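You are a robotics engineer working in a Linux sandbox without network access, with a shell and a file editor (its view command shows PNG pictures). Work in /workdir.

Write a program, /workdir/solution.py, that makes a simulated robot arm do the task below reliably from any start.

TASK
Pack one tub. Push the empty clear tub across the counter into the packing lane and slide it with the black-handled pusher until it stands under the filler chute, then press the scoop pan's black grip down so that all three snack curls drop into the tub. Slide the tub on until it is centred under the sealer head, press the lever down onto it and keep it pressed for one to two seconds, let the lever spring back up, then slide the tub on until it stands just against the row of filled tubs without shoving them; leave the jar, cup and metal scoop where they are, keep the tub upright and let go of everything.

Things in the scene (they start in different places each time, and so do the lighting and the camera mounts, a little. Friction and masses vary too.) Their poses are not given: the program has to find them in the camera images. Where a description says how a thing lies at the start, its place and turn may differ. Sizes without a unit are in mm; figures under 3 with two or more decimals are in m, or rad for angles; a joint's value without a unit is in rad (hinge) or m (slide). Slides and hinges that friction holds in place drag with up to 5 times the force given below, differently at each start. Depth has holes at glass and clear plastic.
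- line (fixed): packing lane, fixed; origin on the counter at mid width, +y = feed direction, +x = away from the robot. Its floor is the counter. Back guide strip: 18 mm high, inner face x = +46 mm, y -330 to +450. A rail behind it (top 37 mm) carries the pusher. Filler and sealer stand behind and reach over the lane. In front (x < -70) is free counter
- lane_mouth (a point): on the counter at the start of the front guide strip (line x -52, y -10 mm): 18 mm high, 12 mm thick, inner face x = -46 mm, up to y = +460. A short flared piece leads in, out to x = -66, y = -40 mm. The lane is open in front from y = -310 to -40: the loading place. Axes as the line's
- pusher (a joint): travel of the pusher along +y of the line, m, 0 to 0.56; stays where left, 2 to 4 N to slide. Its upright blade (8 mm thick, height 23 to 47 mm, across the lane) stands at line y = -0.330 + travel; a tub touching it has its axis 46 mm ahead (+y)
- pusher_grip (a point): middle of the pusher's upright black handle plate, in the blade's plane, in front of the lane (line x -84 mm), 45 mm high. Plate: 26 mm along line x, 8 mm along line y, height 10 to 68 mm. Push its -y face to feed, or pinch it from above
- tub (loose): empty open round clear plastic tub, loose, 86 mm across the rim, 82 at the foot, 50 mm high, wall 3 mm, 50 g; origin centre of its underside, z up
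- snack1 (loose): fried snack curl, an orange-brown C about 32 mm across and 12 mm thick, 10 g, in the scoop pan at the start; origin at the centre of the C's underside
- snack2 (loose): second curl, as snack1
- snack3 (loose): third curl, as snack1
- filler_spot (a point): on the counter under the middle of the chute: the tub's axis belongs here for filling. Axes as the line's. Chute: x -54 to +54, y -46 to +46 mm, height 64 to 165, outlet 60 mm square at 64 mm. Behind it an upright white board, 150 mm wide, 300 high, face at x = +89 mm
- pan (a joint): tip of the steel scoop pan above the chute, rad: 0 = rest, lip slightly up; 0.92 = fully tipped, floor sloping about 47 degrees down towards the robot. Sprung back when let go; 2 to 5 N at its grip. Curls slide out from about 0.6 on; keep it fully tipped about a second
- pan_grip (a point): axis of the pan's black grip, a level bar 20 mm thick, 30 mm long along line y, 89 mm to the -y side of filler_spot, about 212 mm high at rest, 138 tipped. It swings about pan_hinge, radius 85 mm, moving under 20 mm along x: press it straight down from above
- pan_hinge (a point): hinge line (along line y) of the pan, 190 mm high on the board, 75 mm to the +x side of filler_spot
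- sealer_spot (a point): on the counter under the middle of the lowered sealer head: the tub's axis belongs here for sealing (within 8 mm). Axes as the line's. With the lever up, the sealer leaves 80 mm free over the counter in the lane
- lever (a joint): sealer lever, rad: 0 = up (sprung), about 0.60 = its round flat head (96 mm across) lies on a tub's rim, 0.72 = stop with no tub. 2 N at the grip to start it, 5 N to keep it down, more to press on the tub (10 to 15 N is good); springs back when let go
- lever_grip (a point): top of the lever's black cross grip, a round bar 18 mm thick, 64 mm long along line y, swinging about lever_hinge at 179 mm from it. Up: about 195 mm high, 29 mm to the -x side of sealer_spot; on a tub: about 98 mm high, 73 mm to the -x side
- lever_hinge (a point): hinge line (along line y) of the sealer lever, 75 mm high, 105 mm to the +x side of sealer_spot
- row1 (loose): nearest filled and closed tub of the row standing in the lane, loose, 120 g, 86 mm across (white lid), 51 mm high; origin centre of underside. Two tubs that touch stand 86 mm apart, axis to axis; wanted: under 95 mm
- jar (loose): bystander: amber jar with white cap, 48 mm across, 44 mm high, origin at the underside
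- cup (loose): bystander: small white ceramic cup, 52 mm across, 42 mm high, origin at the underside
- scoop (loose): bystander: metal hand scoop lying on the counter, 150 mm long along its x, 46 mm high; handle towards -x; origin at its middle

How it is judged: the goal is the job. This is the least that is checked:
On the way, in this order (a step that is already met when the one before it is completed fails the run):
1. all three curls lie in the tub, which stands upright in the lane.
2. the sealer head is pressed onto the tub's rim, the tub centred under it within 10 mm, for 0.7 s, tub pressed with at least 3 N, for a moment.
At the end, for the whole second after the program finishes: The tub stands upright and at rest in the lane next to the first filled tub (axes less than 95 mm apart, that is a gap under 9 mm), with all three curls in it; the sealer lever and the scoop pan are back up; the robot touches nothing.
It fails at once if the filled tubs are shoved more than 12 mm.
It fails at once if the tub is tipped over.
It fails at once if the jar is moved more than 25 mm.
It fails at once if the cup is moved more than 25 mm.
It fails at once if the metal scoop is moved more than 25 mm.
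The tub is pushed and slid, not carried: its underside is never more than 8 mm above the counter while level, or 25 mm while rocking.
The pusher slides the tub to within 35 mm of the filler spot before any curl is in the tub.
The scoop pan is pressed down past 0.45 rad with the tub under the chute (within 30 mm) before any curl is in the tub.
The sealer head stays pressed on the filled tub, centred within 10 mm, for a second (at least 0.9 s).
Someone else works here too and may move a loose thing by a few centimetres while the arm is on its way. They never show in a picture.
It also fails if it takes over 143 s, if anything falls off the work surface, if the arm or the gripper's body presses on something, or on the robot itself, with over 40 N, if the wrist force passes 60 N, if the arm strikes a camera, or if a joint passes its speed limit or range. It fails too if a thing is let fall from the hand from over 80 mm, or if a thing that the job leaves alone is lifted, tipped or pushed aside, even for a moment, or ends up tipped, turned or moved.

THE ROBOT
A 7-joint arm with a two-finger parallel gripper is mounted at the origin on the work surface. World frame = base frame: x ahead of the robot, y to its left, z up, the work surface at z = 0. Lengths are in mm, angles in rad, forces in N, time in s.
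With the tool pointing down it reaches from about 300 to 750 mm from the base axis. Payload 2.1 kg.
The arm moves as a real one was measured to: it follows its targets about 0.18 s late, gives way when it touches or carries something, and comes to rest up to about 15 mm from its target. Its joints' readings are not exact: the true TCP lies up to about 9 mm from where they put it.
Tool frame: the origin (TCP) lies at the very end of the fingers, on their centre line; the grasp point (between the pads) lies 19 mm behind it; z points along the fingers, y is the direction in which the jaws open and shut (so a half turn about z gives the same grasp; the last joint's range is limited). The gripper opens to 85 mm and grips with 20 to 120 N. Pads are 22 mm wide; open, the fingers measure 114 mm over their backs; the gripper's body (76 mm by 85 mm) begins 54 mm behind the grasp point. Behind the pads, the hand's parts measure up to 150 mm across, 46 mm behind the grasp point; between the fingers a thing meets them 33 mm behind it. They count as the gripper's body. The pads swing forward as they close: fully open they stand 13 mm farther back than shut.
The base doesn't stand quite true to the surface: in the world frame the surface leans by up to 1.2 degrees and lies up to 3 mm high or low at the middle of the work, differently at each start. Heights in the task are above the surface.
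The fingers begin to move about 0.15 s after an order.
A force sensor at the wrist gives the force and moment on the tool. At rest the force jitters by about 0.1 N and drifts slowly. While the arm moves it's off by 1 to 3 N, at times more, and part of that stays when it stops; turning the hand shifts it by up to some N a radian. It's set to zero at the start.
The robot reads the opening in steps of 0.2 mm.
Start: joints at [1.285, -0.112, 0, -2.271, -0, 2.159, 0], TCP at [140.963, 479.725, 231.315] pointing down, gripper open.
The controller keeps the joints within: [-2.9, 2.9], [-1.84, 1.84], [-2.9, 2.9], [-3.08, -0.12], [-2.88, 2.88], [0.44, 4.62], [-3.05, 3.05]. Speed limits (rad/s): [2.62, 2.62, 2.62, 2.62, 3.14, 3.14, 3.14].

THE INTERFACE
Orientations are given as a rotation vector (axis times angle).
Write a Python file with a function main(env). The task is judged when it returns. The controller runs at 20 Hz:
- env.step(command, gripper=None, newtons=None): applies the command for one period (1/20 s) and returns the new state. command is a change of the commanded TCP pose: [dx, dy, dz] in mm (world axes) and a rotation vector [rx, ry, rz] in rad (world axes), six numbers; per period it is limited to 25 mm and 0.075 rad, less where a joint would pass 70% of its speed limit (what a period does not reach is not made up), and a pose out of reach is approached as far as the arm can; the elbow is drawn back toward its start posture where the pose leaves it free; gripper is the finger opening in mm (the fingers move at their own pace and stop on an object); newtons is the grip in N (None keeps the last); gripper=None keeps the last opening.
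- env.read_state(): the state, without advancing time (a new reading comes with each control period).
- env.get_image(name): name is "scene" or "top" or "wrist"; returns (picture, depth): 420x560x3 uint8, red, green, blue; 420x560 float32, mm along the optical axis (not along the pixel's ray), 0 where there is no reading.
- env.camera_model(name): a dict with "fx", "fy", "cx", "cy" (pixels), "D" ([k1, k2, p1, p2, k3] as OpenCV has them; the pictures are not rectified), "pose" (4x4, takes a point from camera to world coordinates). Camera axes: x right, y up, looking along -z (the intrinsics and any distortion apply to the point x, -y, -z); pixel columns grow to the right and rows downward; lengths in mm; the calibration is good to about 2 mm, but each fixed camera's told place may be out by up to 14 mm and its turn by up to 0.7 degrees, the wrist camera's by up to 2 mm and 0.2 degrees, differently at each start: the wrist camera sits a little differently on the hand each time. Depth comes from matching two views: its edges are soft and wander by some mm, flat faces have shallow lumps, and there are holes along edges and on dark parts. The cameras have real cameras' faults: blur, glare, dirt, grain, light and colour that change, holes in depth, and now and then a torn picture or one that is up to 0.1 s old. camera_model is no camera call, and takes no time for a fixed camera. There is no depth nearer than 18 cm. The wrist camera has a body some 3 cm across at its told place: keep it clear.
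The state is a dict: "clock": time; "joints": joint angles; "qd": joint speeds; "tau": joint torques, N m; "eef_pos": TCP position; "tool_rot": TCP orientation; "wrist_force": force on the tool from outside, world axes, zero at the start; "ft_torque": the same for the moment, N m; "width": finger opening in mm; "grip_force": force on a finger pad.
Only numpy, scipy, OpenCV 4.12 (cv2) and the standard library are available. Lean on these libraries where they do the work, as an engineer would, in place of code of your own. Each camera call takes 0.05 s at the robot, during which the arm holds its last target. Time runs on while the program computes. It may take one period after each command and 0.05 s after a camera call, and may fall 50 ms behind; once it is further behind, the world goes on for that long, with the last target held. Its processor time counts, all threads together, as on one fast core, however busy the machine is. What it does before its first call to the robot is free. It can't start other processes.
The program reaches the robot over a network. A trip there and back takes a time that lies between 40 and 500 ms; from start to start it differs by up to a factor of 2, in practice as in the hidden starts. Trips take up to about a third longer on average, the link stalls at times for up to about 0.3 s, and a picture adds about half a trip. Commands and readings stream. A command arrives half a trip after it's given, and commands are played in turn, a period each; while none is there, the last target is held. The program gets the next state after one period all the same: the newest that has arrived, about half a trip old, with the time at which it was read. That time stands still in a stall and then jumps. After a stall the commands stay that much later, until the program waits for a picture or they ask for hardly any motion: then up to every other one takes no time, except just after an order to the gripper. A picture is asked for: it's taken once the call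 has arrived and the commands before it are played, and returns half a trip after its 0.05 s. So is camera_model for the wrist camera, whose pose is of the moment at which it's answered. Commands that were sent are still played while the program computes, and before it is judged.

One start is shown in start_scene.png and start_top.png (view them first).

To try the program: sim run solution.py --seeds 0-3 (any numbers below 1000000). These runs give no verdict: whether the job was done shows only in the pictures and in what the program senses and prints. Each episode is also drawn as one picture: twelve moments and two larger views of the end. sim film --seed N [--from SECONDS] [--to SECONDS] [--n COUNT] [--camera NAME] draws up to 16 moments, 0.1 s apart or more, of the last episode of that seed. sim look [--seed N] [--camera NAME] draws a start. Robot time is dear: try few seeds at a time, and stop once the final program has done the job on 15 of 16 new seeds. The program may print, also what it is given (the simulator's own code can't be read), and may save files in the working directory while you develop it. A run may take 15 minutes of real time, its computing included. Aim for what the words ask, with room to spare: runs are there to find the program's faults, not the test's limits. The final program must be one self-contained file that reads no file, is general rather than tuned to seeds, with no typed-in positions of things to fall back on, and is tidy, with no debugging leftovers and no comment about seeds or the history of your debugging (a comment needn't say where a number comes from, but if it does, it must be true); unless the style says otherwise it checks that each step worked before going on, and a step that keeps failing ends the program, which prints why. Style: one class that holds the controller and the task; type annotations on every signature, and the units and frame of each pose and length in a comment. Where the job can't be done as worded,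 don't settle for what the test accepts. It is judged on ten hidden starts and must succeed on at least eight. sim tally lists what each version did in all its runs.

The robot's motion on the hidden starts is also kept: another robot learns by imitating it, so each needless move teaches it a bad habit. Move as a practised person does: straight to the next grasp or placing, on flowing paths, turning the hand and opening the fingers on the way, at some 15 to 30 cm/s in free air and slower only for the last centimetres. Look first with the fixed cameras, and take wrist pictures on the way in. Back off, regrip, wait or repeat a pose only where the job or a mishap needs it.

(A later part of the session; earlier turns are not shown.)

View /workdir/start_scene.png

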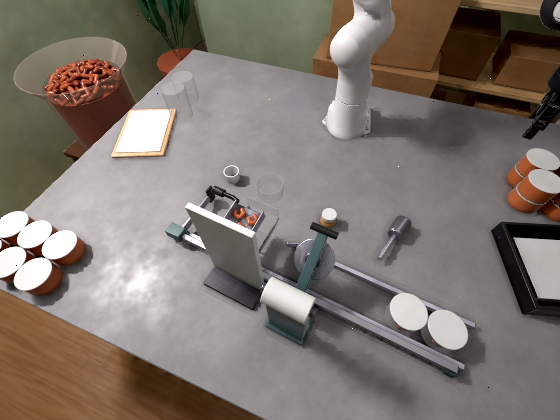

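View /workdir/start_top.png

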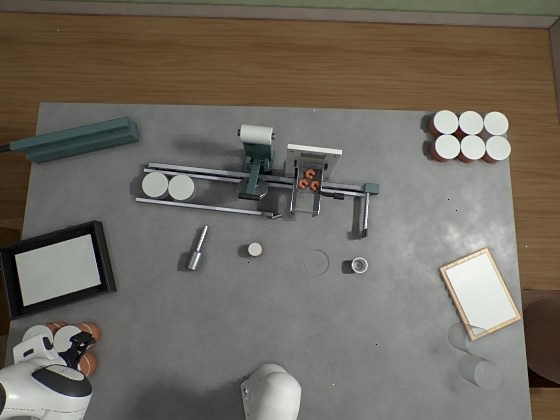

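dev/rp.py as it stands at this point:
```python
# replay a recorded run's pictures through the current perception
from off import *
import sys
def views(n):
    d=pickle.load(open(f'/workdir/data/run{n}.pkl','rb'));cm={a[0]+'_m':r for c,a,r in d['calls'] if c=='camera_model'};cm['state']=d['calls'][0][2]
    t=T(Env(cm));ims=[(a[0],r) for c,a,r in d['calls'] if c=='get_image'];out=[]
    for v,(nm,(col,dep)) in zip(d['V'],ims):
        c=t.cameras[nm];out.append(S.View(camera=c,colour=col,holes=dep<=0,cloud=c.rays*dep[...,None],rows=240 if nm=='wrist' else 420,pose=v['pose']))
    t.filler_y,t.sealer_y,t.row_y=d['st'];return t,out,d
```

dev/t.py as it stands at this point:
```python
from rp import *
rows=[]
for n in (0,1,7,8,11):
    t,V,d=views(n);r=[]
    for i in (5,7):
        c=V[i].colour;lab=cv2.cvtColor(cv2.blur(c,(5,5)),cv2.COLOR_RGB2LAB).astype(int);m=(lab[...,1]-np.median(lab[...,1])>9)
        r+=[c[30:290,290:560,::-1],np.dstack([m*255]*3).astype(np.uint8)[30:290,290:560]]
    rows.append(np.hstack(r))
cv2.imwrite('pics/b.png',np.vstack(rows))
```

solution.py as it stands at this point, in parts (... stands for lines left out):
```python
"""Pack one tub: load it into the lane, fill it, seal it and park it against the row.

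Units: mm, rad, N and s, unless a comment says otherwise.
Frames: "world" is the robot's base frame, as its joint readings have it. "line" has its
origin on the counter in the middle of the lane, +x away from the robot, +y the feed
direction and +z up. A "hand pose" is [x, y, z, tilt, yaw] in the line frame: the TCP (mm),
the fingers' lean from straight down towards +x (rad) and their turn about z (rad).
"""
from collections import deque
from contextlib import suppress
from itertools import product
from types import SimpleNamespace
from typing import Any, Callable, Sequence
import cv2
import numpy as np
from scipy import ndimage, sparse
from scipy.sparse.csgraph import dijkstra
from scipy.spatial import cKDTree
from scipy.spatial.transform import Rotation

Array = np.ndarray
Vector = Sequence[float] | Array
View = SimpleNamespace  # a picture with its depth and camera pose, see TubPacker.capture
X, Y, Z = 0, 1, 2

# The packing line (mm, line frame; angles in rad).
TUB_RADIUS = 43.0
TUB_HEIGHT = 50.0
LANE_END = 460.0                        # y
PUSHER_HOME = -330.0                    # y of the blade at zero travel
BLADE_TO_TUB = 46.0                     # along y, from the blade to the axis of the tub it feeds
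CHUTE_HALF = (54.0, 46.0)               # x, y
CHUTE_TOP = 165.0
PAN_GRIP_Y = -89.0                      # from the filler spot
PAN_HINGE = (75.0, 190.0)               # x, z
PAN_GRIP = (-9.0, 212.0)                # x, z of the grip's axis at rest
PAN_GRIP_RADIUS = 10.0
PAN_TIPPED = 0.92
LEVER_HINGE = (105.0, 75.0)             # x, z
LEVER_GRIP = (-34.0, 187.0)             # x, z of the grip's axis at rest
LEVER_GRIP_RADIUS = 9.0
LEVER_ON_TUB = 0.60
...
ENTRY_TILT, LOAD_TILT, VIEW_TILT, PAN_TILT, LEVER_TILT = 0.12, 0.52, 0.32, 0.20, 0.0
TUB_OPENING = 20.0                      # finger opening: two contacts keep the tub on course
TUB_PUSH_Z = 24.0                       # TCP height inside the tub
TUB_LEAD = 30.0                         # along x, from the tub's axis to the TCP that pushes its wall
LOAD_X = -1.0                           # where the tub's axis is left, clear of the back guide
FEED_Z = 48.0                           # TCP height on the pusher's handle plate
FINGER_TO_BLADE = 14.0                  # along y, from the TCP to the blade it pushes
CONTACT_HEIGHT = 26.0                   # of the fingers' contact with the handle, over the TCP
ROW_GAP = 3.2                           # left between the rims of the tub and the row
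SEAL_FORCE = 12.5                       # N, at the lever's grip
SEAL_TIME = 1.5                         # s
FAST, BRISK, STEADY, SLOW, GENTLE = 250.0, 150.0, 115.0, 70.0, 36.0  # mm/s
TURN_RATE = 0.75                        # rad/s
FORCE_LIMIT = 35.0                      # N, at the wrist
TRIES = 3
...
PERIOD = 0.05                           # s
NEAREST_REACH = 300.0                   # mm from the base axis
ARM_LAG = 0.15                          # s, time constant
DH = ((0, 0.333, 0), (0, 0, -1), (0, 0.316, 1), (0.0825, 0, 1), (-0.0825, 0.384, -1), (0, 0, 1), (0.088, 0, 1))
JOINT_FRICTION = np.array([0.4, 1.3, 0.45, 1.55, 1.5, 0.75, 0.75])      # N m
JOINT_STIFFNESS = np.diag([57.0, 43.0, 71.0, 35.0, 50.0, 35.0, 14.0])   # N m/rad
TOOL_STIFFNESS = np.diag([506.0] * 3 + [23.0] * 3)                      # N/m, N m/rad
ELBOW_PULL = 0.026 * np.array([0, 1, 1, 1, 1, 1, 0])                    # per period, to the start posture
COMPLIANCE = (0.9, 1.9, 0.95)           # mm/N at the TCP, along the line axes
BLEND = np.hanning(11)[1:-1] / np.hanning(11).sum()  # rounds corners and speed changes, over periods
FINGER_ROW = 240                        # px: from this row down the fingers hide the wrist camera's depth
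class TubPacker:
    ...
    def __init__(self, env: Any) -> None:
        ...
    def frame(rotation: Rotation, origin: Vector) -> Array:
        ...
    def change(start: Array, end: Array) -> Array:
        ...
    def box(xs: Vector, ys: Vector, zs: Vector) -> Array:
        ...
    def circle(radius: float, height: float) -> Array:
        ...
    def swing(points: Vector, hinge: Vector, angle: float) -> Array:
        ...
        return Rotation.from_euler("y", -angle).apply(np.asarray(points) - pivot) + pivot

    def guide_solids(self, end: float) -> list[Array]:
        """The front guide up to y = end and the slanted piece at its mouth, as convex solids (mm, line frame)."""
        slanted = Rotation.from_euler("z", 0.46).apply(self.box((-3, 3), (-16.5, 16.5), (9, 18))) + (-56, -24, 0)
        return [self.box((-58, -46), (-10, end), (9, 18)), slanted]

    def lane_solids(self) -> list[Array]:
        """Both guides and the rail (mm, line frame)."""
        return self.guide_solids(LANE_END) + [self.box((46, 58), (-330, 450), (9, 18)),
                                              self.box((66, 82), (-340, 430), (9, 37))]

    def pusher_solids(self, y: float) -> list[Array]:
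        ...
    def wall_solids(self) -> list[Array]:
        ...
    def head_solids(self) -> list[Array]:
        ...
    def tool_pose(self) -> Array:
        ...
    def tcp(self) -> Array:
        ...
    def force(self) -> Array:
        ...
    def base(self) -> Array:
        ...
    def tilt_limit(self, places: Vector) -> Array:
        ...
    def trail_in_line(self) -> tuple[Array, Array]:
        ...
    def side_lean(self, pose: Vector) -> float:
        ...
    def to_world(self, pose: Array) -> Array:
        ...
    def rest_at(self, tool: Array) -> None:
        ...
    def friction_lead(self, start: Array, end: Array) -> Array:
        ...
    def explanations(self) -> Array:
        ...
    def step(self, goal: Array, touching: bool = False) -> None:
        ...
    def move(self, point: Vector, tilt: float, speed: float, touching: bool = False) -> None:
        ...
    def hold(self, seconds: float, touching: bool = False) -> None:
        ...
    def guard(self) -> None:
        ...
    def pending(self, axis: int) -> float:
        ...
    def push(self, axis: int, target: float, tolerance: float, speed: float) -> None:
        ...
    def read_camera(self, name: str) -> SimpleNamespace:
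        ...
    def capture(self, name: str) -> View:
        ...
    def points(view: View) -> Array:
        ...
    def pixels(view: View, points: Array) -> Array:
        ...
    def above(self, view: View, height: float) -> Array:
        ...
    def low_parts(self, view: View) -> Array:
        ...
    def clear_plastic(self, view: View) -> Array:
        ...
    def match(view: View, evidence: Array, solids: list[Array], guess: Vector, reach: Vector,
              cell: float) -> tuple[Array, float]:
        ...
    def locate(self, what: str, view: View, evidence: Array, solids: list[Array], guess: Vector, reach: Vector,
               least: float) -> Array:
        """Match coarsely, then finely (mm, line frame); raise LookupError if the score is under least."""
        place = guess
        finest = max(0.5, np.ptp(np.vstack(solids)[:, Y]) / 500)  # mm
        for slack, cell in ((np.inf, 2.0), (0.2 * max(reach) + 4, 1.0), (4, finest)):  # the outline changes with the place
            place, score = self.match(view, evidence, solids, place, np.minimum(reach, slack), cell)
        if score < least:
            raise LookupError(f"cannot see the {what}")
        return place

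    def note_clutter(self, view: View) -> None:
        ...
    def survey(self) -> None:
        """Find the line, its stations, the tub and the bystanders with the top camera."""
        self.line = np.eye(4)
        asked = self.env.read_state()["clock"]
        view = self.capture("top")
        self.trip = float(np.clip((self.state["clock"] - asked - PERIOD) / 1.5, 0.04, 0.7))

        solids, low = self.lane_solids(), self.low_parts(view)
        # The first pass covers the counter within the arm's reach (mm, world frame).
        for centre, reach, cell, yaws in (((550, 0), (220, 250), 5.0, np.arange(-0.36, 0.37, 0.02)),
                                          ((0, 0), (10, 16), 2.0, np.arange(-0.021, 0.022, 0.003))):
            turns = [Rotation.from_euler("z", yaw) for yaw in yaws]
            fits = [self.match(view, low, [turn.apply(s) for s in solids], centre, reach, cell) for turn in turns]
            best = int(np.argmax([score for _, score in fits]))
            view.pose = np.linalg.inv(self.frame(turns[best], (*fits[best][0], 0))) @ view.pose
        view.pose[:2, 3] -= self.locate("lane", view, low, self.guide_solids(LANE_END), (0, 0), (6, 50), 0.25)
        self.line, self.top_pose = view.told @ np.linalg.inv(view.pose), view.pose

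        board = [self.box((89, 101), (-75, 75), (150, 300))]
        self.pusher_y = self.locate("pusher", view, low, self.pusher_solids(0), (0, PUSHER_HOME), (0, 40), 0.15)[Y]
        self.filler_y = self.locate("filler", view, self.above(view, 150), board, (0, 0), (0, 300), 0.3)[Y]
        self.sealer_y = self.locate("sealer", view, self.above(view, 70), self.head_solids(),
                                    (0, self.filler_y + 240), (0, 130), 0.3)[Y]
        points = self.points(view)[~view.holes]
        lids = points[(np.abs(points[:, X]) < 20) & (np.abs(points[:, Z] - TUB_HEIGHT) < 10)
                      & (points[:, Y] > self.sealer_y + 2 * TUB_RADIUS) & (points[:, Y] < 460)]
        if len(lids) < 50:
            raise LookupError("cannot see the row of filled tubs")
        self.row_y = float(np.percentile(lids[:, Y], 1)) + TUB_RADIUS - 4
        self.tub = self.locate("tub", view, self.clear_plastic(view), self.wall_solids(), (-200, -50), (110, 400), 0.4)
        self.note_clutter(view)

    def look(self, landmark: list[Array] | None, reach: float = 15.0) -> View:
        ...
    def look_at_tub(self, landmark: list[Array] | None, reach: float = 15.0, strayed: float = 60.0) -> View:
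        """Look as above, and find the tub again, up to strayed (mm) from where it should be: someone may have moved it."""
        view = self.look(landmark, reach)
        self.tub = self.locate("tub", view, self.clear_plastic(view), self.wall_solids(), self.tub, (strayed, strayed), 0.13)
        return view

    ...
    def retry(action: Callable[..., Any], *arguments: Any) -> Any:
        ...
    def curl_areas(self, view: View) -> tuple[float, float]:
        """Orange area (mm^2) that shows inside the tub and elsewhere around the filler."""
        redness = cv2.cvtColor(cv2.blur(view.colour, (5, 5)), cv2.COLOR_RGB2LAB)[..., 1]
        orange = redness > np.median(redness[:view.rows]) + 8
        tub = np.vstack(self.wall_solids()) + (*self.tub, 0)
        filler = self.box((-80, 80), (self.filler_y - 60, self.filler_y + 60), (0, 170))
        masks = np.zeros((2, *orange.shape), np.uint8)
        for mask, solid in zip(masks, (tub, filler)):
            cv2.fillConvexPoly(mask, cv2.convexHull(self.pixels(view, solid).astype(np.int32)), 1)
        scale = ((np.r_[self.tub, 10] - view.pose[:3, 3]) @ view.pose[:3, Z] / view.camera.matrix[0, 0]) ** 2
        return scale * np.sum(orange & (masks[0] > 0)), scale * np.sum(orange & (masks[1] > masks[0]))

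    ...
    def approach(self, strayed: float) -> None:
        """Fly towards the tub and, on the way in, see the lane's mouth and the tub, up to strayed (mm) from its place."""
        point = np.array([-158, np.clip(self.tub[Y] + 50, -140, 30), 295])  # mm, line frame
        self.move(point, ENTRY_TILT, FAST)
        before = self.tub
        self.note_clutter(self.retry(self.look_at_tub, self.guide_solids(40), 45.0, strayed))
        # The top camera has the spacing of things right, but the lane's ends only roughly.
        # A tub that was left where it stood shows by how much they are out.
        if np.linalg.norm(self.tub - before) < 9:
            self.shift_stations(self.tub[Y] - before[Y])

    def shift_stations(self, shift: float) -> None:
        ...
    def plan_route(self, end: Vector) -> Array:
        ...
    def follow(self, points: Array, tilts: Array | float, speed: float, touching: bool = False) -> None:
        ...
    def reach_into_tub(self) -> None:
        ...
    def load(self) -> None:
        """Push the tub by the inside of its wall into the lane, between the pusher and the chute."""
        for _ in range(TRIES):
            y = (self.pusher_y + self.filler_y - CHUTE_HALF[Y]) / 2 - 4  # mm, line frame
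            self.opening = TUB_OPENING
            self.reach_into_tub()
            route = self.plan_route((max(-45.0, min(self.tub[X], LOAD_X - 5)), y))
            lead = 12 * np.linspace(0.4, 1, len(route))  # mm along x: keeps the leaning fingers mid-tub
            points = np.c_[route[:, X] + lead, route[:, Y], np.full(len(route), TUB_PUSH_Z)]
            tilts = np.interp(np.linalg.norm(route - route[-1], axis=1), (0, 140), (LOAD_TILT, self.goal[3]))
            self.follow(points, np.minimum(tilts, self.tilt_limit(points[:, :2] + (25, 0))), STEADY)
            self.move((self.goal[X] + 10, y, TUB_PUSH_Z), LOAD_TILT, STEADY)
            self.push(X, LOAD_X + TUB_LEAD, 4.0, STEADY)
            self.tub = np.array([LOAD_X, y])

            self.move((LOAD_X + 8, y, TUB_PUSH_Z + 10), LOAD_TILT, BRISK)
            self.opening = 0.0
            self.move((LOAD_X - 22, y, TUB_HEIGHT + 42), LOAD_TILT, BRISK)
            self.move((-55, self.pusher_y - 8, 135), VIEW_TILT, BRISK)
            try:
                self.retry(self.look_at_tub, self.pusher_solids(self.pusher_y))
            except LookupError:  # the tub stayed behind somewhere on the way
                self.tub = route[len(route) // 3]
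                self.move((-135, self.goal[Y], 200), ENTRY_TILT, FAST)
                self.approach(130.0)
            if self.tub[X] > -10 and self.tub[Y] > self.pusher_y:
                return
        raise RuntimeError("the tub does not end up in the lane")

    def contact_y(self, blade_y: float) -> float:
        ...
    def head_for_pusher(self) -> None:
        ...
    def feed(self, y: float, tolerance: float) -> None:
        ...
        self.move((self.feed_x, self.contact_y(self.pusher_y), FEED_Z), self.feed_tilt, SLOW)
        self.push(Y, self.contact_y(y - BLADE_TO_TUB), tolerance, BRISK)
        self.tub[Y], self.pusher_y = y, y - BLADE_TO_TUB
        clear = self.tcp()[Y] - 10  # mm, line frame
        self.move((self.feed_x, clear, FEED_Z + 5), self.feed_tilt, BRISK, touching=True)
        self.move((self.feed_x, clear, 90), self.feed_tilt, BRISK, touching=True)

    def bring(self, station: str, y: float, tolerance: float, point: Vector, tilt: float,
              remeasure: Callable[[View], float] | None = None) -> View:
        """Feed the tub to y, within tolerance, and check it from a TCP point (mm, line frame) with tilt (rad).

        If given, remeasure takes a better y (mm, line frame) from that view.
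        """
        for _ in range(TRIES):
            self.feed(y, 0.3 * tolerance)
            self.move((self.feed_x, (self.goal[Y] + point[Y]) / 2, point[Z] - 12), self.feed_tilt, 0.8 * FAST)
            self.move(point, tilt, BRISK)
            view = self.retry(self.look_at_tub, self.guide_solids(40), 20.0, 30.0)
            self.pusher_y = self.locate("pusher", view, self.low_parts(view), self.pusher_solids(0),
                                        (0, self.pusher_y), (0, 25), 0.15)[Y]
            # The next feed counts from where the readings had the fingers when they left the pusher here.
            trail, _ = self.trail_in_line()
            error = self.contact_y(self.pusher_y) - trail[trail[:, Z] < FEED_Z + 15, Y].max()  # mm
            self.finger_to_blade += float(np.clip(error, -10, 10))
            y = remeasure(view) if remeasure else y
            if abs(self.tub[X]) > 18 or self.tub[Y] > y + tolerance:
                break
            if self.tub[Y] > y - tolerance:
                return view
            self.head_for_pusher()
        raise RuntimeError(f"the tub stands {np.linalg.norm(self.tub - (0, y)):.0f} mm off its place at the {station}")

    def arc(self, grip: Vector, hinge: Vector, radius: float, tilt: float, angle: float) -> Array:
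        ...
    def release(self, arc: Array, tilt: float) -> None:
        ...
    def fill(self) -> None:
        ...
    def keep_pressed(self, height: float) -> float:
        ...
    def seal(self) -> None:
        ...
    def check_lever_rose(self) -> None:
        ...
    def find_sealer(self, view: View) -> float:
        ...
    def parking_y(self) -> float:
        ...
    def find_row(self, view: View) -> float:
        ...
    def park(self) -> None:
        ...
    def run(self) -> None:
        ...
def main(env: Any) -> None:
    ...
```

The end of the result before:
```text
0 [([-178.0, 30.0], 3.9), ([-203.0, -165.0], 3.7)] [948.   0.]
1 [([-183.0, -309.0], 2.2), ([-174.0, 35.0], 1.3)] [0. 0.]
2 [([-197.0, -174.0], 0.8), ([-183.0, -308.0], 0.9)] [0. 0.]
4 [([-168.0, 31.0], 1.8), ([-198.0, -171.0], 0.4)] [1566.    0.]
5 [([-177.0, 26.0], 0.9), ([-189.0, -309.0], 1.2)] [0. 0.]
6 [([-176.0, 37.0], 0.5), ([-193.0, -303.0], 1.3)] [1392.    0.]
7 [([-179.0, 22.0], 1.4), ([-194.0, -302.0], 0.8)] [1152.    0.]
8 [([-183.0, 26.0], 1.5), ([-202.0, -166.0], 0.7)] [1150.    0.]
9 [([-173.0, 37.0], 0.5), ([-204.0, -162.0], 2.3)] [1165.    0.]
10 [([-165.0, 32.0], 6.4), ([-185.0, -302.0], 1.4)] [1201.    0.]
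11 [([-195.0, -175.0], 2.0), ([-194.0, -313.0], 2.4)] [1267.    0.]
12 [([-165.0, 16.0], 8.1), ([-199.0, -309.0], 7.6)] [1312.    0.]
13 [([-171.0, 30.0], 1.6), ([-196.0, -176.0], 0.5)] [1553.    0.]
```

```bash
cd /workdir; cat > dev/t.py <<'E'
from rp import *
rows=[]
for n in map(int,sys.argv[1:]):
    t,V,d=views(n);a,b=V[0],V[-1];g=[cv2.cvtColor(v.colour,cv2.COLOR_RGB2GRAY) for v in(a,b)];h=[np.clip(t.points(v)[...,2]*4*~v.holes,0,255).astype(np.uint8) for v in (a,b)]
    rows.append(np.hstack([np.dstack([x[0],x[0],x[1]])[130:310,170:430] for x in (g,h)]))
cv2.imwrite('pics/b.png',cv2.resize(np.vstack(rows),None,fx=2.5,fy=2.5))
E
python3 dev/t.py 12 10 0
```

View /workdir/pics/b.png

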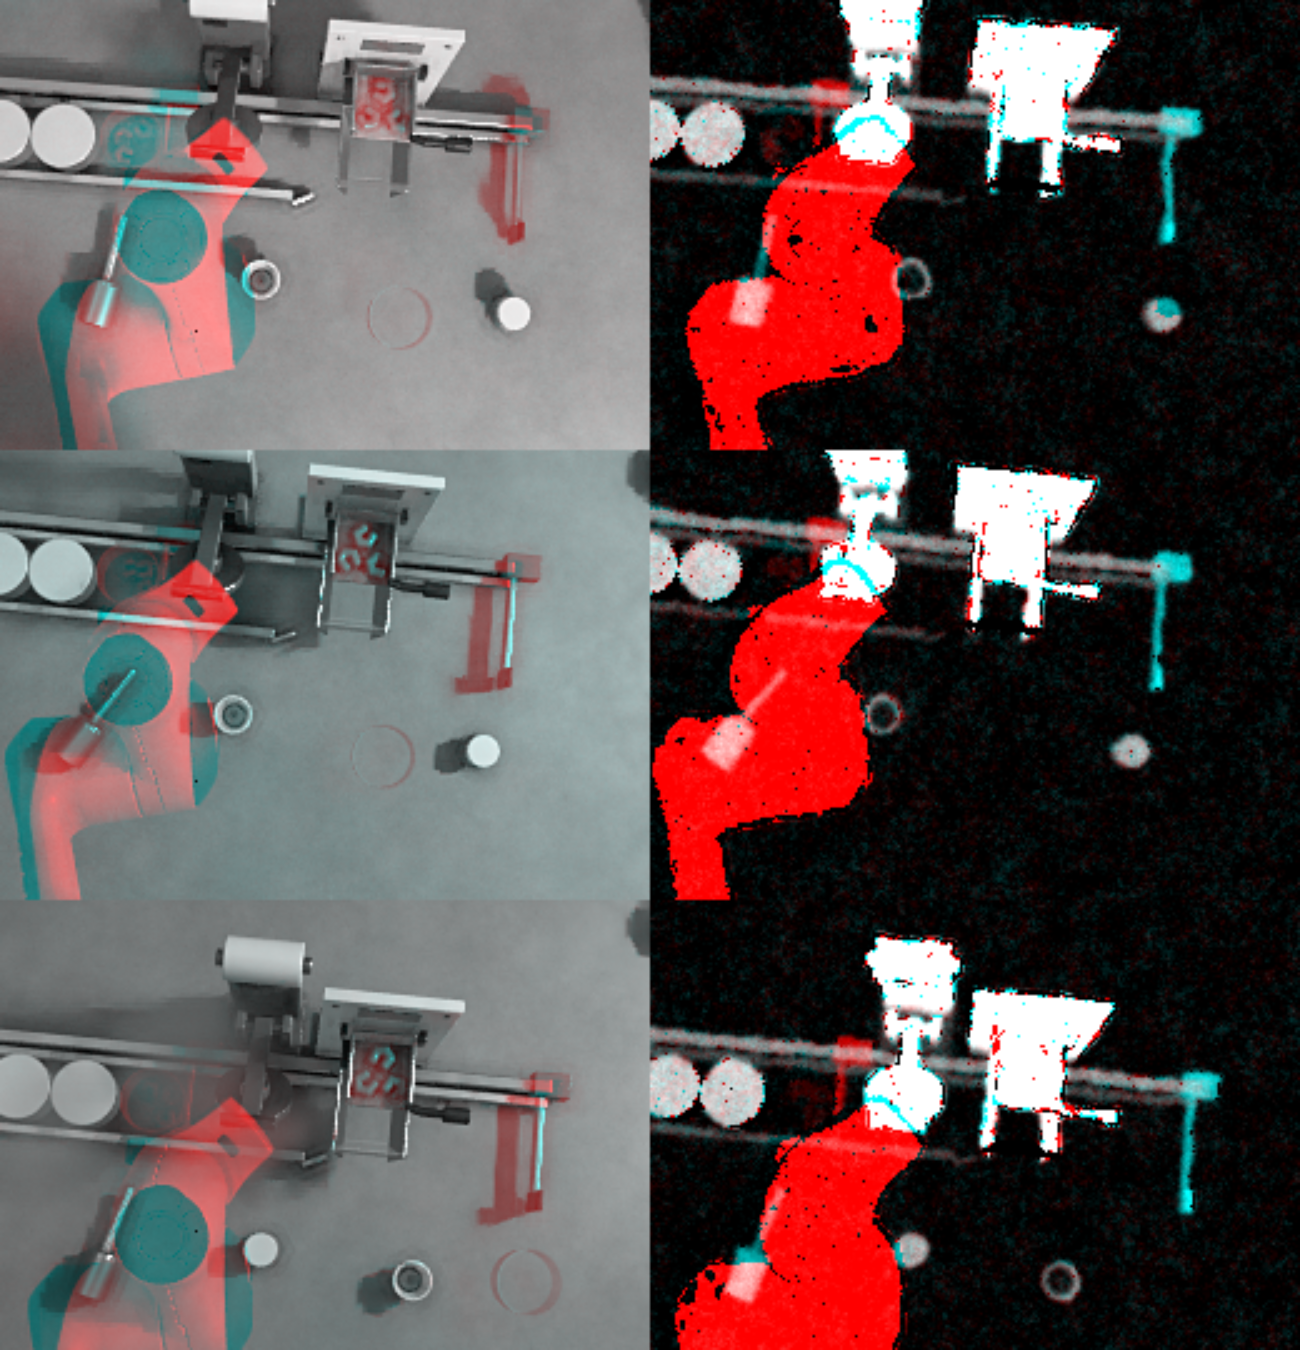

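```bash
cd /workdir; (cat dev/ed.py; cat <<'E'
rep("CHUTE_HALF[Y]) / 2 - 4 ","CHUTE_HALF[Y]) / 2 - 9 ")
rep("orange = redness > np.median(redness[:view.rows]) + 8","orange = (redness > np.median(redness[:view.rows]) + 8) & (self.points(view)[..., Z] > -30)  # not the floor")
between("            view = self.retry(self.look_at_tub, self.guide_solids(40), 20.0","    def arc(",'''            view, y = self.retry(self.inspect, station, y, tolerance, remeasure)
            if self.tub[Y] > y - tolerance:
                return view
            self.head_for_pusher()
        raise RuntimeError(f"the tub stays {y - self.tub[Y]:.0f} mm short of its place at the {station}")

''')
rep('''    def bring(''','''    def inspect(self, station: str, y: float, tolerance: float, remeasure: Remeasure | None) -> tuple[View, float]:
        """See where a feed left tub and pusher; return the view and the tub's target y (mm, line frame).

        Raises LookupError if the tub is out of the lane, or more than tolerance (mm) past the target.
        """
        view = self.look_at_tub(self.mouth_solids(), 20.0, 30.0)
        self.pusher_y = self.locate("pusher", view, self.low_parts(view), self.pusher_solids(0),
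                                    (0, self.pusher_y), (0, 25), 0.12)[Y]
        # The next feed counts from where the readings had the fingers when they left the pusher here.
        trail, _ = self.trail_in_line()
        error = self.contact_y(self.pusher_y) - trail[trail[:, Z] < FEED_Z + 15, Y].max()  # mm
        self.finger_to_blade += float(np.clip(error, -10, 10))
        y = remeasure(view) if remeasure else y
        if abs(self.tub[X]) > 18 or self.tub[Y] > y + tolerance:
            raise LookupError(f"the tub is {np.linalg.norm(self.tub - (0, y)):.0f} mm off its place at the {station}")
        return view, y

    def bring(''')
rep("remeasure: Callable[[View], float] | None = None","remeasure: Remeasure | None = None")
rep('''with tilt (rad).

        If given, remeasure takes a better y (mm, line frame) from that view.
        """''','''with tilt (rad)."""''')
rep("X, Y, Z = 0","Remeasure = Callable[[View], float]  # takes a better target y (mm, line frame) from a view\nX, Y, Z = 0")
s=s.replace("self.guide_solids(40)","self.mouth_solids()")
rep('''    def lane_solids''','''    def mouth_solids(self) -> list[Array]:
        """The start of the front guide, the wrist camera's main landmark (mm, line frame)."""
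        return self.guide_solids(40)

    def lane_solids''')
rep("Units: mm, rad, N and s, unless a comment says otherwise.","Units are mm, rad, N and s, and places are in the line frame, unless a comment says otherwise.")
rep('''        for slack, cell in ((np.inf, 2.0), (0.2 * max(reach) + 4, 1.0), (4, finest)):  # the outline changes with the place
''','''        # The outline changes with the place, so each pass draws it anew.
        for slack, cell in ((np.inf, 2.0), (0.2 * max(reach) + 4, 1.0), (4, finest)):  # mm
''')
rep('''"""Look as above, and find the tub again, up to strayed (mm) from where it should be: someone may have moved it."""''','''"""Look, and find the tub up to strayed (mm) from where it should be: someone may have moved it."""''')
rep("self.wall_solids(), self.tub, (strayed, strayed), 0.13)","self.wall_solids(),\n                               self.tub, (strayed, strayed), 0.13)")
open('solution.py','w').write(s)
E
) | python3 -; awk 'length>120{print FNR": "length}' solution.py; sed -n '1,100p;150,275p' solution.py; sed -n '/# -* task/,$p' solution.py
```

```text
303: 121
517: 122
629: 124
674: 123
"""Pack one tub: load it into the lane, fill it, seal it and park it against the row.

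Units are mm, rad, N and s, and places are in the line frame, unless a comment says otherwise.
Frames: "world" is the robot's base frame, as its joint readings have it. "line" has its
origin on the counter in the middle of the lane, +x away from the robot, +y the feed
direction and +z up. A "hand pose" is [x, y, z, tilt, yaw] in the line frame: the TCP (mm),
the fingers' lean from straight down towards +x (rad) and their turn about z (rad).
"""
from collections import deque
from contextlib import suppress
from itertools import product
from types import SimpleNamespace
from typing import Any, Callable, Sequence

import cv2
import numpy as np
from scipy import ndimage, sparse
from scipy.sparse.csgraph import dijkstra
from scipy.spatial import cKDTree
from scipy.spatial.transform import Rotation

Array = np.ndarray
Vector = Sequence[float] | Array
View = SimpleNamespace  # a picture with its depth and camera pose, see TubPacker.capture
Remeasure = Callable[[View], float]  # takes a better target y (mm, line frame) from a view
X, Y, Z = 0, 1, 2

# The packing line (mm, line frame; angles in rad).
TUB_RADIUS = 43.0
TUB_HEIGHT = 50.0
LANE_END = 460.0                        # y
PUSHER_HOME = -330.0                    # y of the blade at zero travel
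BLADE_TO_TUB = 46.0                     # along y, from the blade to the axis of the tub it feeds
CHUTE_HALF = (54.0, 46.0)               # x, y
CHUTE_TOP = 165.0
PAN_GRIP_Y = -89.0                      # from the filler spot
PAN_HINGE = (75.0, 190.0)               # x, z
PAN_GRIP = (-9.0, 212.0)                # x, z of the grip's axis at rest
PAN_GRIP_RADIUS = 10.0
PAN_TIPPED = 0.92
LEVER_HINGE = (105.0, 75.0)             # x, z
LEVER_GRIP = (-34.0, 187.0)             # x, z of the grip's axis at rest
LEVER_GRIP_RADIUS = 9.0
LEVER_ON_TUB = 0.60

# How the hand works (mm, line frame; tilts in rad). It leans back to keep its body off the machines.
ENTRY_TILT, LOAD_TILT, VIEW_TILT, PAN_TILT, LEVER_TILT = 0.12, 0.52, 0.32, 0.20, 0.0
TUB_OPENING = 20.0                      # finger opening: two contacts keep the tub on course
TUB_PUSH_Z = 24.0                       # TCP height inside the tub
TUB_LEAD = 30.0                         # along x, from the tub's axis to the TCP that pushes its wall
LOAD_X = -1.0                           # where the tub's axis is left, clear of the back guide
FEED_Z = 48.0                           # TCP height on the pusher's handle plate
FINGER_TO_BLADE = 14.0                  # along y, from the TCP to the blade it pushes
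CONTACT_HEIGHT = 26.0                   # of the fingers' contact with the handle, over the TCP
ROW_GAP = 3.2                           # left between the rims of the tub and the row
SEAL_FORCE = 12.5                       # N, at the lever's grip
SEAL_TIME = 1.5                         # s
FAST, BRISK, STEADY, SLOW, GENTLE = 250.0, 150.0, 115.0, 70.0, 36.0  # mm/s
TURN_RATE = 0.75                        # rad/s
FORCE_LIMIT = 35.0                      # N, at the wrist
TRIES = 3

# The arm. Modified DH rows: a (m), d (m), alpha (quarter turns).
PERIOD = 0.05                           # s
NEAREST_REACH = 300.0                   # mm from the base axis
ARM_LAG = 0.15                          # s, time constant
DH = ((0, 0.333, 0), (0, 0, -1), (0, 0.316, 1), (0.0825, 0, 1), (-0.0825, 0.384, -1), (0, 0, 1), (0.088, 0, 1))
JOINT_FRICTION = np.array([0.4, 1.3, 0.45, 1.55, 1.5, 0.75, 0.75])      # N m
JOINT_STIFFNESS = np.diag([57.0, 43.0, 71.0, 35.0, 50.0, 35.0, 14.0])   # N m/rad
TOOL_STIFFNESS = np.diag([506.0] * 3 + [23.0] * 3)                      # N/m, N m/rad
ELBOW_PULL = 0.026 * np.array([0, 1, 1, 1, 1, 1, 0])                    # per period, to the start posture
COMPLIANCE = (0.9, 1.9, 0.95)           # mm/N at the TCP, along the line axes
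BLEND = np.hanning(11)[1:-1] / np.hanning(11).sum()  # rounds corners and speed changes, over periods
FINGER_ROW = 240                        # px: from this row down the fingers hide the wrist camera's depth


class TubPacker:
    """The arm's controller, its eyes and the packing task."""

    def __init__(self, env: Any) -> None:
        self.env = env
        self.state = env.read_state()
        self.cameras = {name: self.read_camera(name) for name in ("top", "wrist")}
        self.mount = np.linalg.inv(self.tool_pose()) @ self.cameras["wrist"].pose  # camera to tool, mm
        self.line = np.eye(4)                # line to world, mm
        self.top_pose = np.eye(4)            # top camera to line, mm
        self.trip = 0.0                      # s, to the robot and back

        self.command = self.tool_pose()      # commanded tool to world, mm
        self.posture = np.array(self.state["joints"])  # rad, at the start
        self.joints = self.posture.copy()    # rad, that belong to the commanded pose
        self.drag = np.zeros(7)              # -1 to 1, the way each joint last turned
        self.bias = np.zeros(3)              # mm, line frame: how far the TCP stands off its command
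        self.opening = TUB_OPENING           # mm
        self.goal = np.zeros(5)              # hand pose being steered
        self.goals = deque(maxlen=len(BLEND))  # its latest values
        self.expected = deque(maxlen=40)     # mm, line frame: latest TCPs of an arm that only lags
        self.stale = 0                       # periods since the last fresh reading
        self.backlog = 0                     # periods by which stalls may have put the commands behind
        self.blind = 0                       # periods for which readings may still show a contact
        return self.guide_solids(40)

    def lane_solids(self) -> list[Array]:
        """Both guides and the rail (mm, line frame)."""
        return self.guide_solids(LANE_END) + [self.box((46, 58), (-330, 450), (9, 18)),
                                              self.box((66, 82), (-340, 430), (9, 37))]

    def pusher_solids(self, y: float) -> list[Array]:
        """Handle plate and blade of the pusher standing at y (mm, line frame)."""
        return [self.box((-97, -71), (y - 4, y + 4), (10, 68)), self.box((-71, 0), (y - 4, y + 4), (23, 47))]

    def wall_solids(self) -> list[Array]:
        """A tub's wall in convex pieces (mm from the centre of its underside, line axes)."""
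        rings = np.stack([self.circle(TUB_RADIUS - inset, height)
                          for inset, height in ((0, TUB_HEIGHT), (3, TUB_HEIGHT), (2, 0), (5, 0))], axis=1)
        return [rings[i:i + 2].reshape(-1, 3) for i in range(len(rings) - 1)]

    def head_solids(self) -> list[Array]:
        """The raised sealer head and the lever's grip (mm from the sealer spot, line axes)."""
        lowered = np.vstack([self.circle(48, TUB_HEIGHT), self.circle(48, TUB_HEIGHT + 10)])
        grip = self.box((-7, 7), (-32, 32), (-7, 7)) + (LEVER_GRIP[0], 0, LEVER_GRIP[1])
        return [self.swing(lowered, LEVER_HINGE, -LEVER_ON_TUB), grip]

    # ---------------------------------------------------------------- controller

    def tool_pose(self) -> Array:
        """Tool to world (4x4, mm), as last read."""
        return self.frame(Rotation.from_rotvec(self.state["tool_rot"]), self.state["eef_pos"])

    def tcp(self) -> Array:
        """The TCP as last read (mm, line frame)."""
        return (self.state["eef_pos"] - self.line[:3, 3]) @ self.line[:3, :3]

    def force(self) -> Array:
        """Force on the tool (N, line axes)."""
        return (np.mean(self.forces, axis=0) - self.force_zero) @ self.line[:3, :3]

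    def base(self) -> Array:
        """The x, y of the robot's base (mm, line frame)."""
        return -self.line[:3, 3] @ self.line[:3, :2]

    def tilt_limit(self, places: Vector) -> Array:
        """Most tilt (rad) that keeps the wrist bent when the TCP is low at these x, y (mm, line frame)."""
        return np.interp(np.linalg.norm(places - self.base(), axis=-1), (340, 430, 560), (0.03, 0.19, 0.52))

    def trail_in_line(self) -> tuple[Array, Array]:
        """TCP points (mm, line frame) and forces (N, line axes) along the trail."""
        points = np.array([state["eef_pos"] for state in self.trail]) - self.line[:3, 3]
        forces = np.array([state["wrist_force"] for state in self.trail]) - self.force_zero
        return points @ self.line[:3, :3], forces @ self.line[:3, :3]

    def side_lean(self, pose: Vector) -> float:
        """Lean of the fingers towards line +y (rad) that keeps a tilted hand pose in the arm's plane.

        The wrist is almost straight in front of the lane; leaning out of that plane would make it whirl.
        """
        from_base = pose[:2] - self.base()  # mm, line axes
        bearing = np.clip(np.arctan2(from_base[Y], from_base[X]), -0.85, 0.85)
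        return np.arctan(np.sin(pose[3]) * np.tan(bearing)) * np.interp(pose[X], (-25, 30), (1.0, 0.35))

    def to_world(self, pose: Array) -> Array:
        """Tool to world (4x4, mm) for a hand pose."""
        turn = Rotation.from_euler("xyz", [np.pi + self.side_lean(pose), -pose[3], pose[4]])
        return self.line @ self.frame(turn, pose[:3])

    def rest_at(self, tool: Array) -> None:
        """Tell the controller that the arm has come to rest on this goal (tool to world, 4x4, mm)."""
        local = np.linalg.inv(self.line) @ tool
        _, pitch, yaw = Rotation.from_matrix(local[:3, :3]).as_euler("xyz")
        self.goal = pose = np.r_[local[:3, 3], -pitch, yaw]
        self.goals.extend([pose] * self.goals.maxlen)
        self.expected.extend([pose[:3] - self.bias] * self.expected.maxlen)
        self.joints = np.array(self.state["joints"])
        self.backlog = self.blind = 0
        self.force_zero = np.mean(self.forces, axis=0)

    def friction_lead(self, start: Array, end: Array) -> Array:
        """Lead (mm and rad, world axes) that overcomes joint friction from one tool pose (world) to the next."""
        link, columns = np.eye(4), []  # link to world, m
        for (a, d, alpha), angle in zip(DH, self.joints):
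            turn = Rotation.from_euler("XZ", [alpha * np.pi / 2, angle])
            link = link @ self.frame(turn, turn.apply([0, 0, d]) + (a, 0, 0))
            columns.append(np.r_[np.cross(link[:3, 2], start[:3, 3] / 1000 - link[:3, 3]), link[:3, 2]])
        jacobian = np.array(columns).T
        inverse = jacobian.T @ np.linalg.inv(jacobian @ jacobian.T + 1e-5 * np.eye(6))
        to_mm = np.array([1000, 1000, 1000, 1, 1, 1])
        turn = inverse @ (self.change(start, end) / to_mm)
        drift = (np.eye(7) - inverse @ jacobian) @ (ELBOW_PULL * (self.posture - self.joints))
        self.joints += turn + drift
        moving = min(1.0, np.linalg.norm(turn) / 0.003)
        self.drag = np.clip(self.drag + np.clip((turn + moving * drift) / 0.004, -0.4, 0.4), -1, 1)
        stiffness = JOINT_STIFFNESS + jacobian.T @ TOOL_STIFFNESS @ jacobian
        return to_mm * (jacobian @ np.linalg.solve(stiffness, JOINT_FRICTION * self.drag))

    def explanations(self) -> Array:
        """Where commands may have put the TCP (mm, line frame) when it was last read, oldest first."""
        oldest = round(1.35 * self.trip / PERIOD) + self.backlog + 4
        ages = np.clip(np.arange(oldest, round(self.trip / PERIOD) - 2, -1) + self.stale, 1, len(self.expected))
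        return np.array(self.expected)[-ages]

    def step(self, goal: Array, touching: bool = False) -> None:
        """Steer towards a hand pose for one period; while touching, the arm is left to give way."""
        before = self.to_world(BLEND @ np.array(self.goals))
        self.goal = goal
        self.goals.append(goal)
        pose = BLEND @ np.array(self.goals)
        lead = self.friction_lead(before, self.to_world(pose))
        pose[:3] -= self.bias
        target = self.to_world(pose)
        target[:3, 3] += lead[:3]
        target[:3, :3] = Rotation.from_rotvec(lead[3:]).as_matrix() @ target[:3, :3]
        state = self.env.step(self.change(self.command, target), self.opening, 60.0)
        self.stale = self.stale + 1 if state["clock"] == self.state["clock"] else 0
        self.backlog = max(self.backlog, self.stale)
        self.command, self.state = target, state
        self.forces.append(state["wrist_force"])
        self.trail.append(state)
        self.expected.append(pose[:3] + (self.expected[-1] - pose[:3]) * np.exp(-PERIOD / ARM_LAG))

        places = self.explanations()
        self.blind = len(places) + len(BLEND) + round(self.trip / PERIOD) if touching else self.blind - 1
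        if self.blind <= 0:
            # The link's delay wanders, so only the error that no delay explains counts as bias.
            errors = self.tcp() - self.bias - ndimage.zoom(places, (6, 1), order=1, mode="nearest")
            gain = 0.08 / (1 + (np.linalg.norm(places[-1] - places[0]) / 30) ** 2)
            self.bias += gain * (errors[np.argmin(np.linalg.norm(errors, axis=1))] - self.bias)
    # ---------------------------------------------------------------- task

    def approach(self, strayed: float) -> None:
        """Fly towards the tub and, on the way in, see the lane's mouth and the tub, up to strayed (mm) from its place."""
        point = np.array([-158, np.clip(self.tub[Y] + 50, -140, 30), 295])  # mm, line frame
        self.move(point, ENTRY_TILT, FAST)
        before = self.tub
        self.note_clutter(self.retry(self.look_at_tub, self.mouth_solids(), 45.0, strayed))
        # The top camera has the spacing of things right, but the lane's ends only roughly.
        # A tub that was left where it stood shows by how much they are out.
        if np.linalg.norm(self.tub - before) < 9:
            self.shift_stations(self.tub[Y] - before[Y])

    def shift_stations(self, shift: float) -> None:
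        """Correct the places of pusher, filler, sealer and row alike by shift (mm along line y)."""
        self.pusher_y += shift
        self.filler_y += shift
        self.sealer_y += shift
        self.row_y += shift

    def plan_route(self, end: Vector) -> Array:
        """Smooth way for the tub's axis to end that keeps clear of everything (mm, line frame, x and y)."""
        cell = 6.0  # mm
        grid = np.stack(np.mgrid[-360:12:cell, -450:220:cell], axis=-1)
        index = np.arange(grid[..., 0].size).reshape(grid.shape[:2])
        grid = grid.reshape(-1, 2)
        chute = CHUTE_HALF[Y] + 5
        edges = (((-58, -10), (-58, LANE_END)), ((-66, -10), (-50, -40)), ((-97, self.pusher_y), (60, self.pusher_y)),
                 ((-CHUTE_HALF[X], self.filler_y - chute), (-CHUTE_HALF[X], self.filler_y + chute)))
        obstacles = cKDTree(np.vstack([self.clutter[:, :2], *(np.linspace(a, b, 60) for a, b in edges)]))
        clearance = obstacles.query(grid, distance_upper_bound=120)[0] - TUB_RADIUS
        clearance = np.minimum(clearance, np.linalg.norm(grid - self.base(), axis=1) - NEAREST_REACH)
        cost = 1 + (np.clip(38 - clearance, 0, None) / 12) ** 3
        offsets = [(0, 1), (1, 0), (1, 1), (1, -1), (1, 2), (2, 1), (1, -2), (2, -1)]
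        tails = np.tile(index[:-2, 2:-2].ravel(), len(offsets))
        heads = np.concatenate([index[:-2, 2:-2].ravel() + i * index.shape[1] + j for i, j in offsets])
        weights = np.linalg.norm(grid[heads] - grid[tails], axis=1) * (cost[heads] + cost[tails])
        first, last = (int(np.linalg.norm(grid - place, axis=1).argmin()) for place in (self.tub, end))
        _, onward = dijkstra(sparse.csr_matrix((weights, (tails, heads)), shape=(len(grid),) * 2), directed=False,
                             indices=last, return_predecessors=True)
        nodes = [first]
        while nodes[-1] != last:
            nodes.append(onward[nodes[-1]])
        route = ndimage.gaussian_filter1d(np.vstack([self.tub, grid[nodes[1:-1]], end]), 1.2, axis=0, mode="nearest")
        room = obstacles.query(route)[0] - TUB_RADIUS
        if room.min() < min(5.0, room[0] - 2):
            raise RuntimeError("there is no free way to push the tub into the lane")
        return route

    def follow(self, points: Array, tilts: Array | float, speed: float, touching: bool = False) -> None:
        """Run along TCP points (mm, line frame), with one tilt or one each (rad), at an even speed (mm/s)."""
        poses = np.vstack([self.goal, np.c_[points, np.broadcast_to(tilts, len(points)), np.zeros(len(points))]])
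        along = np.r_[0, np.cumsum(np.linalg.norm(np.diff(poses[:, :3], axis=0), axis=1))]
        for distance in np.linspace(0, along[-1], max(1, round(along[-1] / speed / PERIOD)) + 1)[1:]:
            self.step(np.array([np.interp(distance, along, column) for column in poses.T]), touching)
            self.guard()

    def reach_into_tub(self) -> None:
        """Lower the fingertips into the tub, after a last look from just above its rim."""
        for _ in range(TRIES):
            self.move((self.tub[X] + 15, self.tub[Y], TUB_HEIGHT + 42), ENTRY_TILT, FAST)
            self.note_clutter(self.retry(self.look_at_tub, None))
            tilt = min(ENTRY_TILT, float(self.tilt_limit(self.tub)))
            self.move((self.tub[X] + 2, self.tub[Y], TUB_HEIGHT + 18), tilt, BRISK)
            self.move((self.tub[X] + 4, self.tub[Y], TUB_PUSH_Z), tilt, SLOW)
            for _ in range(round(1.5 / PERIOD)):
                if self.tcp()[Z] < TUB_HEIGHT - 8:
                    return
                if self.force()[Z] > 7:
                    break
                self.hold(PERIOD)
        raise RuntimeError("the fingers keep landing on the tub's rim")

    def load(self) -> None:
        """Push the tub by the inside of its wall into the lane, between the pusher and the chute."""
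        for _ in range(TRIES):
            y = (self.pusher_y + self.filler_y - CHUTE_HALF[Y]) / 2 - 9  # mm, line frame
            self.opening = TUB_OPENING
            self.reach_into_tub()
            route = self.plan_route((max(-45.0, min(self.tub[X], LOAD_X - 5)), y))
            lead = 12 * np.linspace(0.4, 1, len(route))  # mm along x: keeps the leaning fingers mid-tub
            points = np.c_[route[:, X] + lead, route[:, Y], np.full(len(route), TUB_PUSH_Z)]
            tilts = np.interp(np.linalg.norm(route - route[-1], axis=1), (0, 140), (LOAD_TILT, self.goal[3]))
            self.follow(points, np.minimum(tilts, self.tilt_limit(points[:, :2] + (25, 0))), STEADY)
            self.move((self.goal[X] + 10, y, TUB_PUSH_Z), LOAD_TILT, STEADY)
            self.push(X, LOAD_X + TUB_LEAD, 4.0, STEADY)
            self.tub = np.array([LOAD_X, y])

            self.move((LOAD_X + 8, y, TUB_PUSH_Z + 10), LOAD_TILT, BRISK)
            self.opening = 0.0
            self.move((LOAD_X - 22, y, TUB_HEIGHT + 42), LOAD_TILT, BRISK)
            self.move((-55, self.pusher_y - 8, 135), VIEW_TILT, BRISK)
            try:
                self.retry(self.look_at_tub, self.pusher_solids(self.pusher_y))
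            except LookupError:  # the tub stayed behind somewhere on the way
                self.tub = route[len(route) // 3]
                self.move((-135, self.goal[Y], 200), ENTRY_TILT, FAST)
                self.approach(130.0)
            if self.tub[X] > -10 and self.tub[Y] > self.pusher_y:
                return
        raise RuntimeError("the tub does not end up in the lane")

    def contact_y(self, blade_y: float) -> float:
        """The TCP's y when the fingers touch the pusher's handle with the blade at blade_y (mm, line frame)."""
        lean = self.side_lean((self.feed_x, blade_y, FEED_Z, self.feed_tilt))
        return blade_y - self.finger_to_blade + CONTACT_HEIGHT * lean

    def head_for_pusher(self) -> None:
        """Come to just above and behind the pusher's handle, swinging out in front of the machines."""
        behind = self.contact_y(self.pusher_y) - 16  # mm, line frame
        if self.goal[Z] > CHUTE_TOP:
            self.move((self.feed_x - 5, (self.goal[Y] + behind) / 2, self.goal[Z] - 5), self.feed_tilt, BRISK)
        self.move((self.feed_x, behind, 95), self.feed_tilt, FAST)

    def feed(self, y: float, tolerance: float) -> None:
        """Come down behind the pusher's handle and slide the tub's axis on to y (mm, line frame), within tolerance (mm)."""
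        self.trail.clear()
        self.move((self.feed_x, self.goal[Y], FEED_Z), self.feed_tilt, STEADY)
        self.move((self.feed_x, self.contact_y(self.pusher_y), FEED_Z), self.feed_tilt, SLOW)
        self.push(Y, self.contact_y(y - BLADE_TO_TUB), tolerance, BRISK)
        self.tub[Y], self.pusher_y = y, y - BLADE_TO_TUB
        clear = self.tcp()[Y] - 10  # mm, line frame
        self.move((self.feed_x, clear, FEED_Z + 5), self.feed_tilt, BRISK, touching=True)
        self.move((self.feed_x, clear, 90), self.feed_tilt, BRISK, touching=True)

    def inspect(self, station: str, y: float, tolerance: float, remeasure: Remeasure | None) -> tuple[View, float]:
        """See where a feed left tub and pusher; return the view and the tub's target y (mm, line frame).

        Raises LookupError if the tub is out of the lane, or more than tolerance (mm) past the target.
        """
        view = self.look_at_tub(self.mouth_solids(), 20.0, 30.0)
        self.pusher_y = self.locate("pusher", view, self.low_parts(view), self.pusher_solids(0),
                                    (0, self.pusher_y), (0, 25), 0.12)[Y]
        # The next feed counts from where the readings had the fingers when they left the pusher here.
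        trail, _ = self.trail_in_line()
        error = self.contact_y(self.pusher_y) - trail[trail[:, Z] < FEED_Z + 15, Y].max()  # mm
        self.finger_to_blade += float(np.clip(error, -10, 10))
        y = remeasure(view) if remeasure else y
        if abs(self.tub[X]) > 18 or self.tub[Y] > y + tolerance:
            raise LookupError(f"the tub is {np.linalg.norm(self.tub - (0, y)):.0f} mm off its place at the {station}")
        return view, y

    def bring(self, station: str, y: float, tolerance: float, point: Vector, tilt: float,
              remeasure: Remeasure | None = None) -> View:
        """Feed the tub to y, within tolerance, and check it from a TCP point (mm, line frame) with tilt (rad)."""
        for _ in range(TRIES):
            self.feed(y, 0.3 * tolerance)
            self.move((self.feed_x, (self.goal[Y] + point[Y]) / 2, point[Z] - 12), self.feed_tilt, 0.8 * FAST)
            self.move(point, tilt, BRISK)
            view, y = self.retry(self.inspect, station, y, tolerance, remeasure)
            if self.tub[Y] > y - tolerance:
                return view
            self.head_for_pusher()
        raise RuntimeError(f"the tub stays {y - self.tub[Y]:.0f} mm short of its place at the {station}")

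    def arc(self, grip: Vector, hinge: Vector, radius: float, tilt: float, angle: float) -> Array:
        """TCP points (mm, line frame) of fingertips with tilt (rad) that swing a grip bar down by angle (rad)."""
        angles = np.linspace(0, angle, 16)
        # The bar rolls under the fingertips as it swings; it passes their middle half way down.
        rolled = radius * np.c_[angle / 2 - angles, np.zeros(len(angles)), np.ones(len(angles))]
        return np.array([self.swing(grip, hinge, part) for part in angles]) + Rotation.from_euler("y", -tilt).apply(rolled)

    def release(self, arc: Array, tilt: float) -> None:
        """Let a sprung grip ride back up its arc (mm, line frame) on the fingertips, and lift off it."""
        self.trail.clear()
        self.follow(np.vstack([arc[::-1], arc[0] + (0, 0, 25)]), tilt, BRISK, touching=True)

    def fill(self) -> None:
        """Bring the tub under the chute and tip the pan until the curls have dropped."""
        grip = (PAN_GRIP[0], self.filler_y + PAN_GRIP_Y, PAN_GRIP[1])  # mm, line frame
        arc = self.arc(grip, PAN_HINGE, PAN_GRIP_RADIUS, PAN_TILT, PAN_TIPPED)
        self.bring("chute", self.filler_y, 12.0, arc[0] + (-4, 0, 28), PAN_TILT)
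        for _ in range(TRIES):
            self.move(arc[0] + (0, 0, 4), PAN_TILT, SLOW)
            self.follow(np.vstack([arc, arc[-1] - (-2, 0, 7 * COMPLIANCE[Z])]), PAN_TILT, SLOW, touching=True)
            self.hold(0.7 + self.trip, touching=True)
            tipped = self.tcp()[Z] < arc[-1, Z] + 10
            inside, outside = self.curl_areas(self.capture("wrist"))
            self.release(arc, PAN_TILT)
            if tipped and inside > 100 and outside < 250:
                return
        raise RuntimeError("the curls do not all drop into the tub")

    def keep_pressed(self, height: float) -> float:
        """Hold the sealing force with the TCP near this height (mm, line frame); return for how long (s) it held."""
        since, pressed = None, 0.0
        for _ in range(round(4.0 / PERIOD)):
            force = self.force()[Z]
            if force > (6.5 if since is None else 5.5) and abs(self.tcp()[Z] - height) < 11:
                since = self.state["clock"] if since is None else since
                # The order to let go has to cross the link and unload the arm first.
                to_come = 1.25 * self.trip + max(self.stale, self.backlog / 2) * PERIOD + 2 * ARM_LAG  # s
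                pressed = self.state["clock"] - since + to_come
                if pressed > SEAL_TIME:
                    break
            else:
                since, pressed = None, 0.0
            lacking = (SEAL_FORCE - force) * COMPLIANCE[Z] + self.pending(Z)  # mm
            settled = abs(self.pending(Z)) < 5
            self.step(self.goal - settled * np.clip(0.3 * lacking, -1, 1) * np.eye(5)[Z], touching=True)
            self.guard()
        return pressed

    def seal(self) -> None:
        """Bring the tub under the sealer head, press the lever onto it and let the lever up."""
        grip = (LEVER_GRIP[0], self.sealer_y, LEVER_GRIP[1])  # mm, line frame
        arc = self.arc(grip, LEVER_HINGE, LEVER_GRIP_RADIUS, LEVER_TILT, LEVER_ON_TUB)
        view = self.bring("sealer", self.sealer_y, 7.5, arc[0] + (0, 16, 44), LEVER_TILT, self.find_sealer)
        self.find_row(view)
        for _ in range(TRIES):
            self.move(arc[0] + (0, 0, 6), LEVER_TILT, BRISK)
            self.follow(arc[:-1], LEVER_TILT, STEADY, touching=True)
            self.move(arc[-1] - (0, 0, SEAL_FORCE * COMPLIANCE[Z] + 3), LEVER_TILT, GENTLE, touching=True)
            pressed = self.keep_pressed(arc[-1, Z])
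            self.release(arc, LEVER_TILT)
            if pressed > SEAL_TIME:
                return
        raise RuntimeError("the lever does not stay pressed on the tub")

    def check_lever_rose(self) -> None:
        """Confirm that the lever pushed the fingers all the way up; if the force leaves doubt, go back and look."""
        points, forces = self.trail_in_line()
        rising = (points[:, Z] > 125) & (np.maximum.accumulate(points[:, Z]) < 175)
        if rising.any() and forces[rising, Z].mean() > 1.0:
            return
        self.move((-80, self.sealer_y, 250), VIEW_TILT, FAST)
        self.find_sealer(self.retry(self.look, self.mouth_solids()))
        self.head_for_pusher()

    def find_sealer(self, view: View) -> float:
        """The y (mm, line frame) of the sealer head; LookupError unless it is up."""
        return self.locate("sealer head raised", view, self.above(view, 80), self.head_solids(),
                           (0, self.sealer_y), (0, 6), 0.1)[Y]

    def parking_y(self) -> float:
        """The y (mm, line frame) at which the tub stands just against the row."""
        return self.row_y - 2 * TUB_RADIUS - ROW_GAP

    def find_row(self, view: View) -> float:
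        """Find the first filled tub again, if enough of its lid shows; return the parking y (mm, line frame)."""
        lid = np.where(view.holes, -1, self.above(view, 42)).astype(np.float32)
        with suppress(LookupError):
            self.row_y = self.locate("row", view, lid, [self.circle(TUB_RADIUS, TUB_HEIGHT + 1)],
                                     (0, self.row_y), (0, 35), 0.2)[Y]
        return self.parking_y()

    def park(self) -> None:
        """Slide the tub up to the row, and check the finished job from above."""
        y = self.parking_y()
        view = self.bring("row", y, 4.5, (-68, min(y - 80, 115), 240), VIEW_TILT, self.find_row)
        self.find_sealer(view)
        if self.curl_areas(view)[0] < 200:
            raise RuntimeError("the curls do not show in the parked tub")
        view = self.capture("top")
        view.pose = self.top_pose
        self.locate("scoop pan back up", view, self.above(view, 175), [self.box((0, 40), (-35, 35), (195, 205))],
                    (0, self.filler_y), (4, 4), 0.2)

    def run(self) -> None:
        """Do the whole job."""
        self.retry(self.survey)
        # The less the hand can lean at the pusher, the farther out it keeps from the chute.
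        self.feed_tilt = min(0.36, float(self.tilt_limit((-85, self.base()[Y]))))
        self.feed_x = float(np.interp(self.feed_tilt, (0.19, 0.36), (-88, -80)))
        self.rest_at(self.command)
        self.approach(60.0)
        self.load()
        self.head_for_pusher()
        self.fill()
        self.head_for_pusher()
        self.seal()
        self.head_for_pusher()
        self.check_lever_rose()
        self.park()


def main(env: Any) -> None:
    """Pack one tub, or say why not."""
    try:
        TubPacker(env).run()
    except (LookupError, RuntimeError) as reason:
        print(f"Stopped: {reason}.")
    else:
        print("The tub is filled, sealed and parked.")
```

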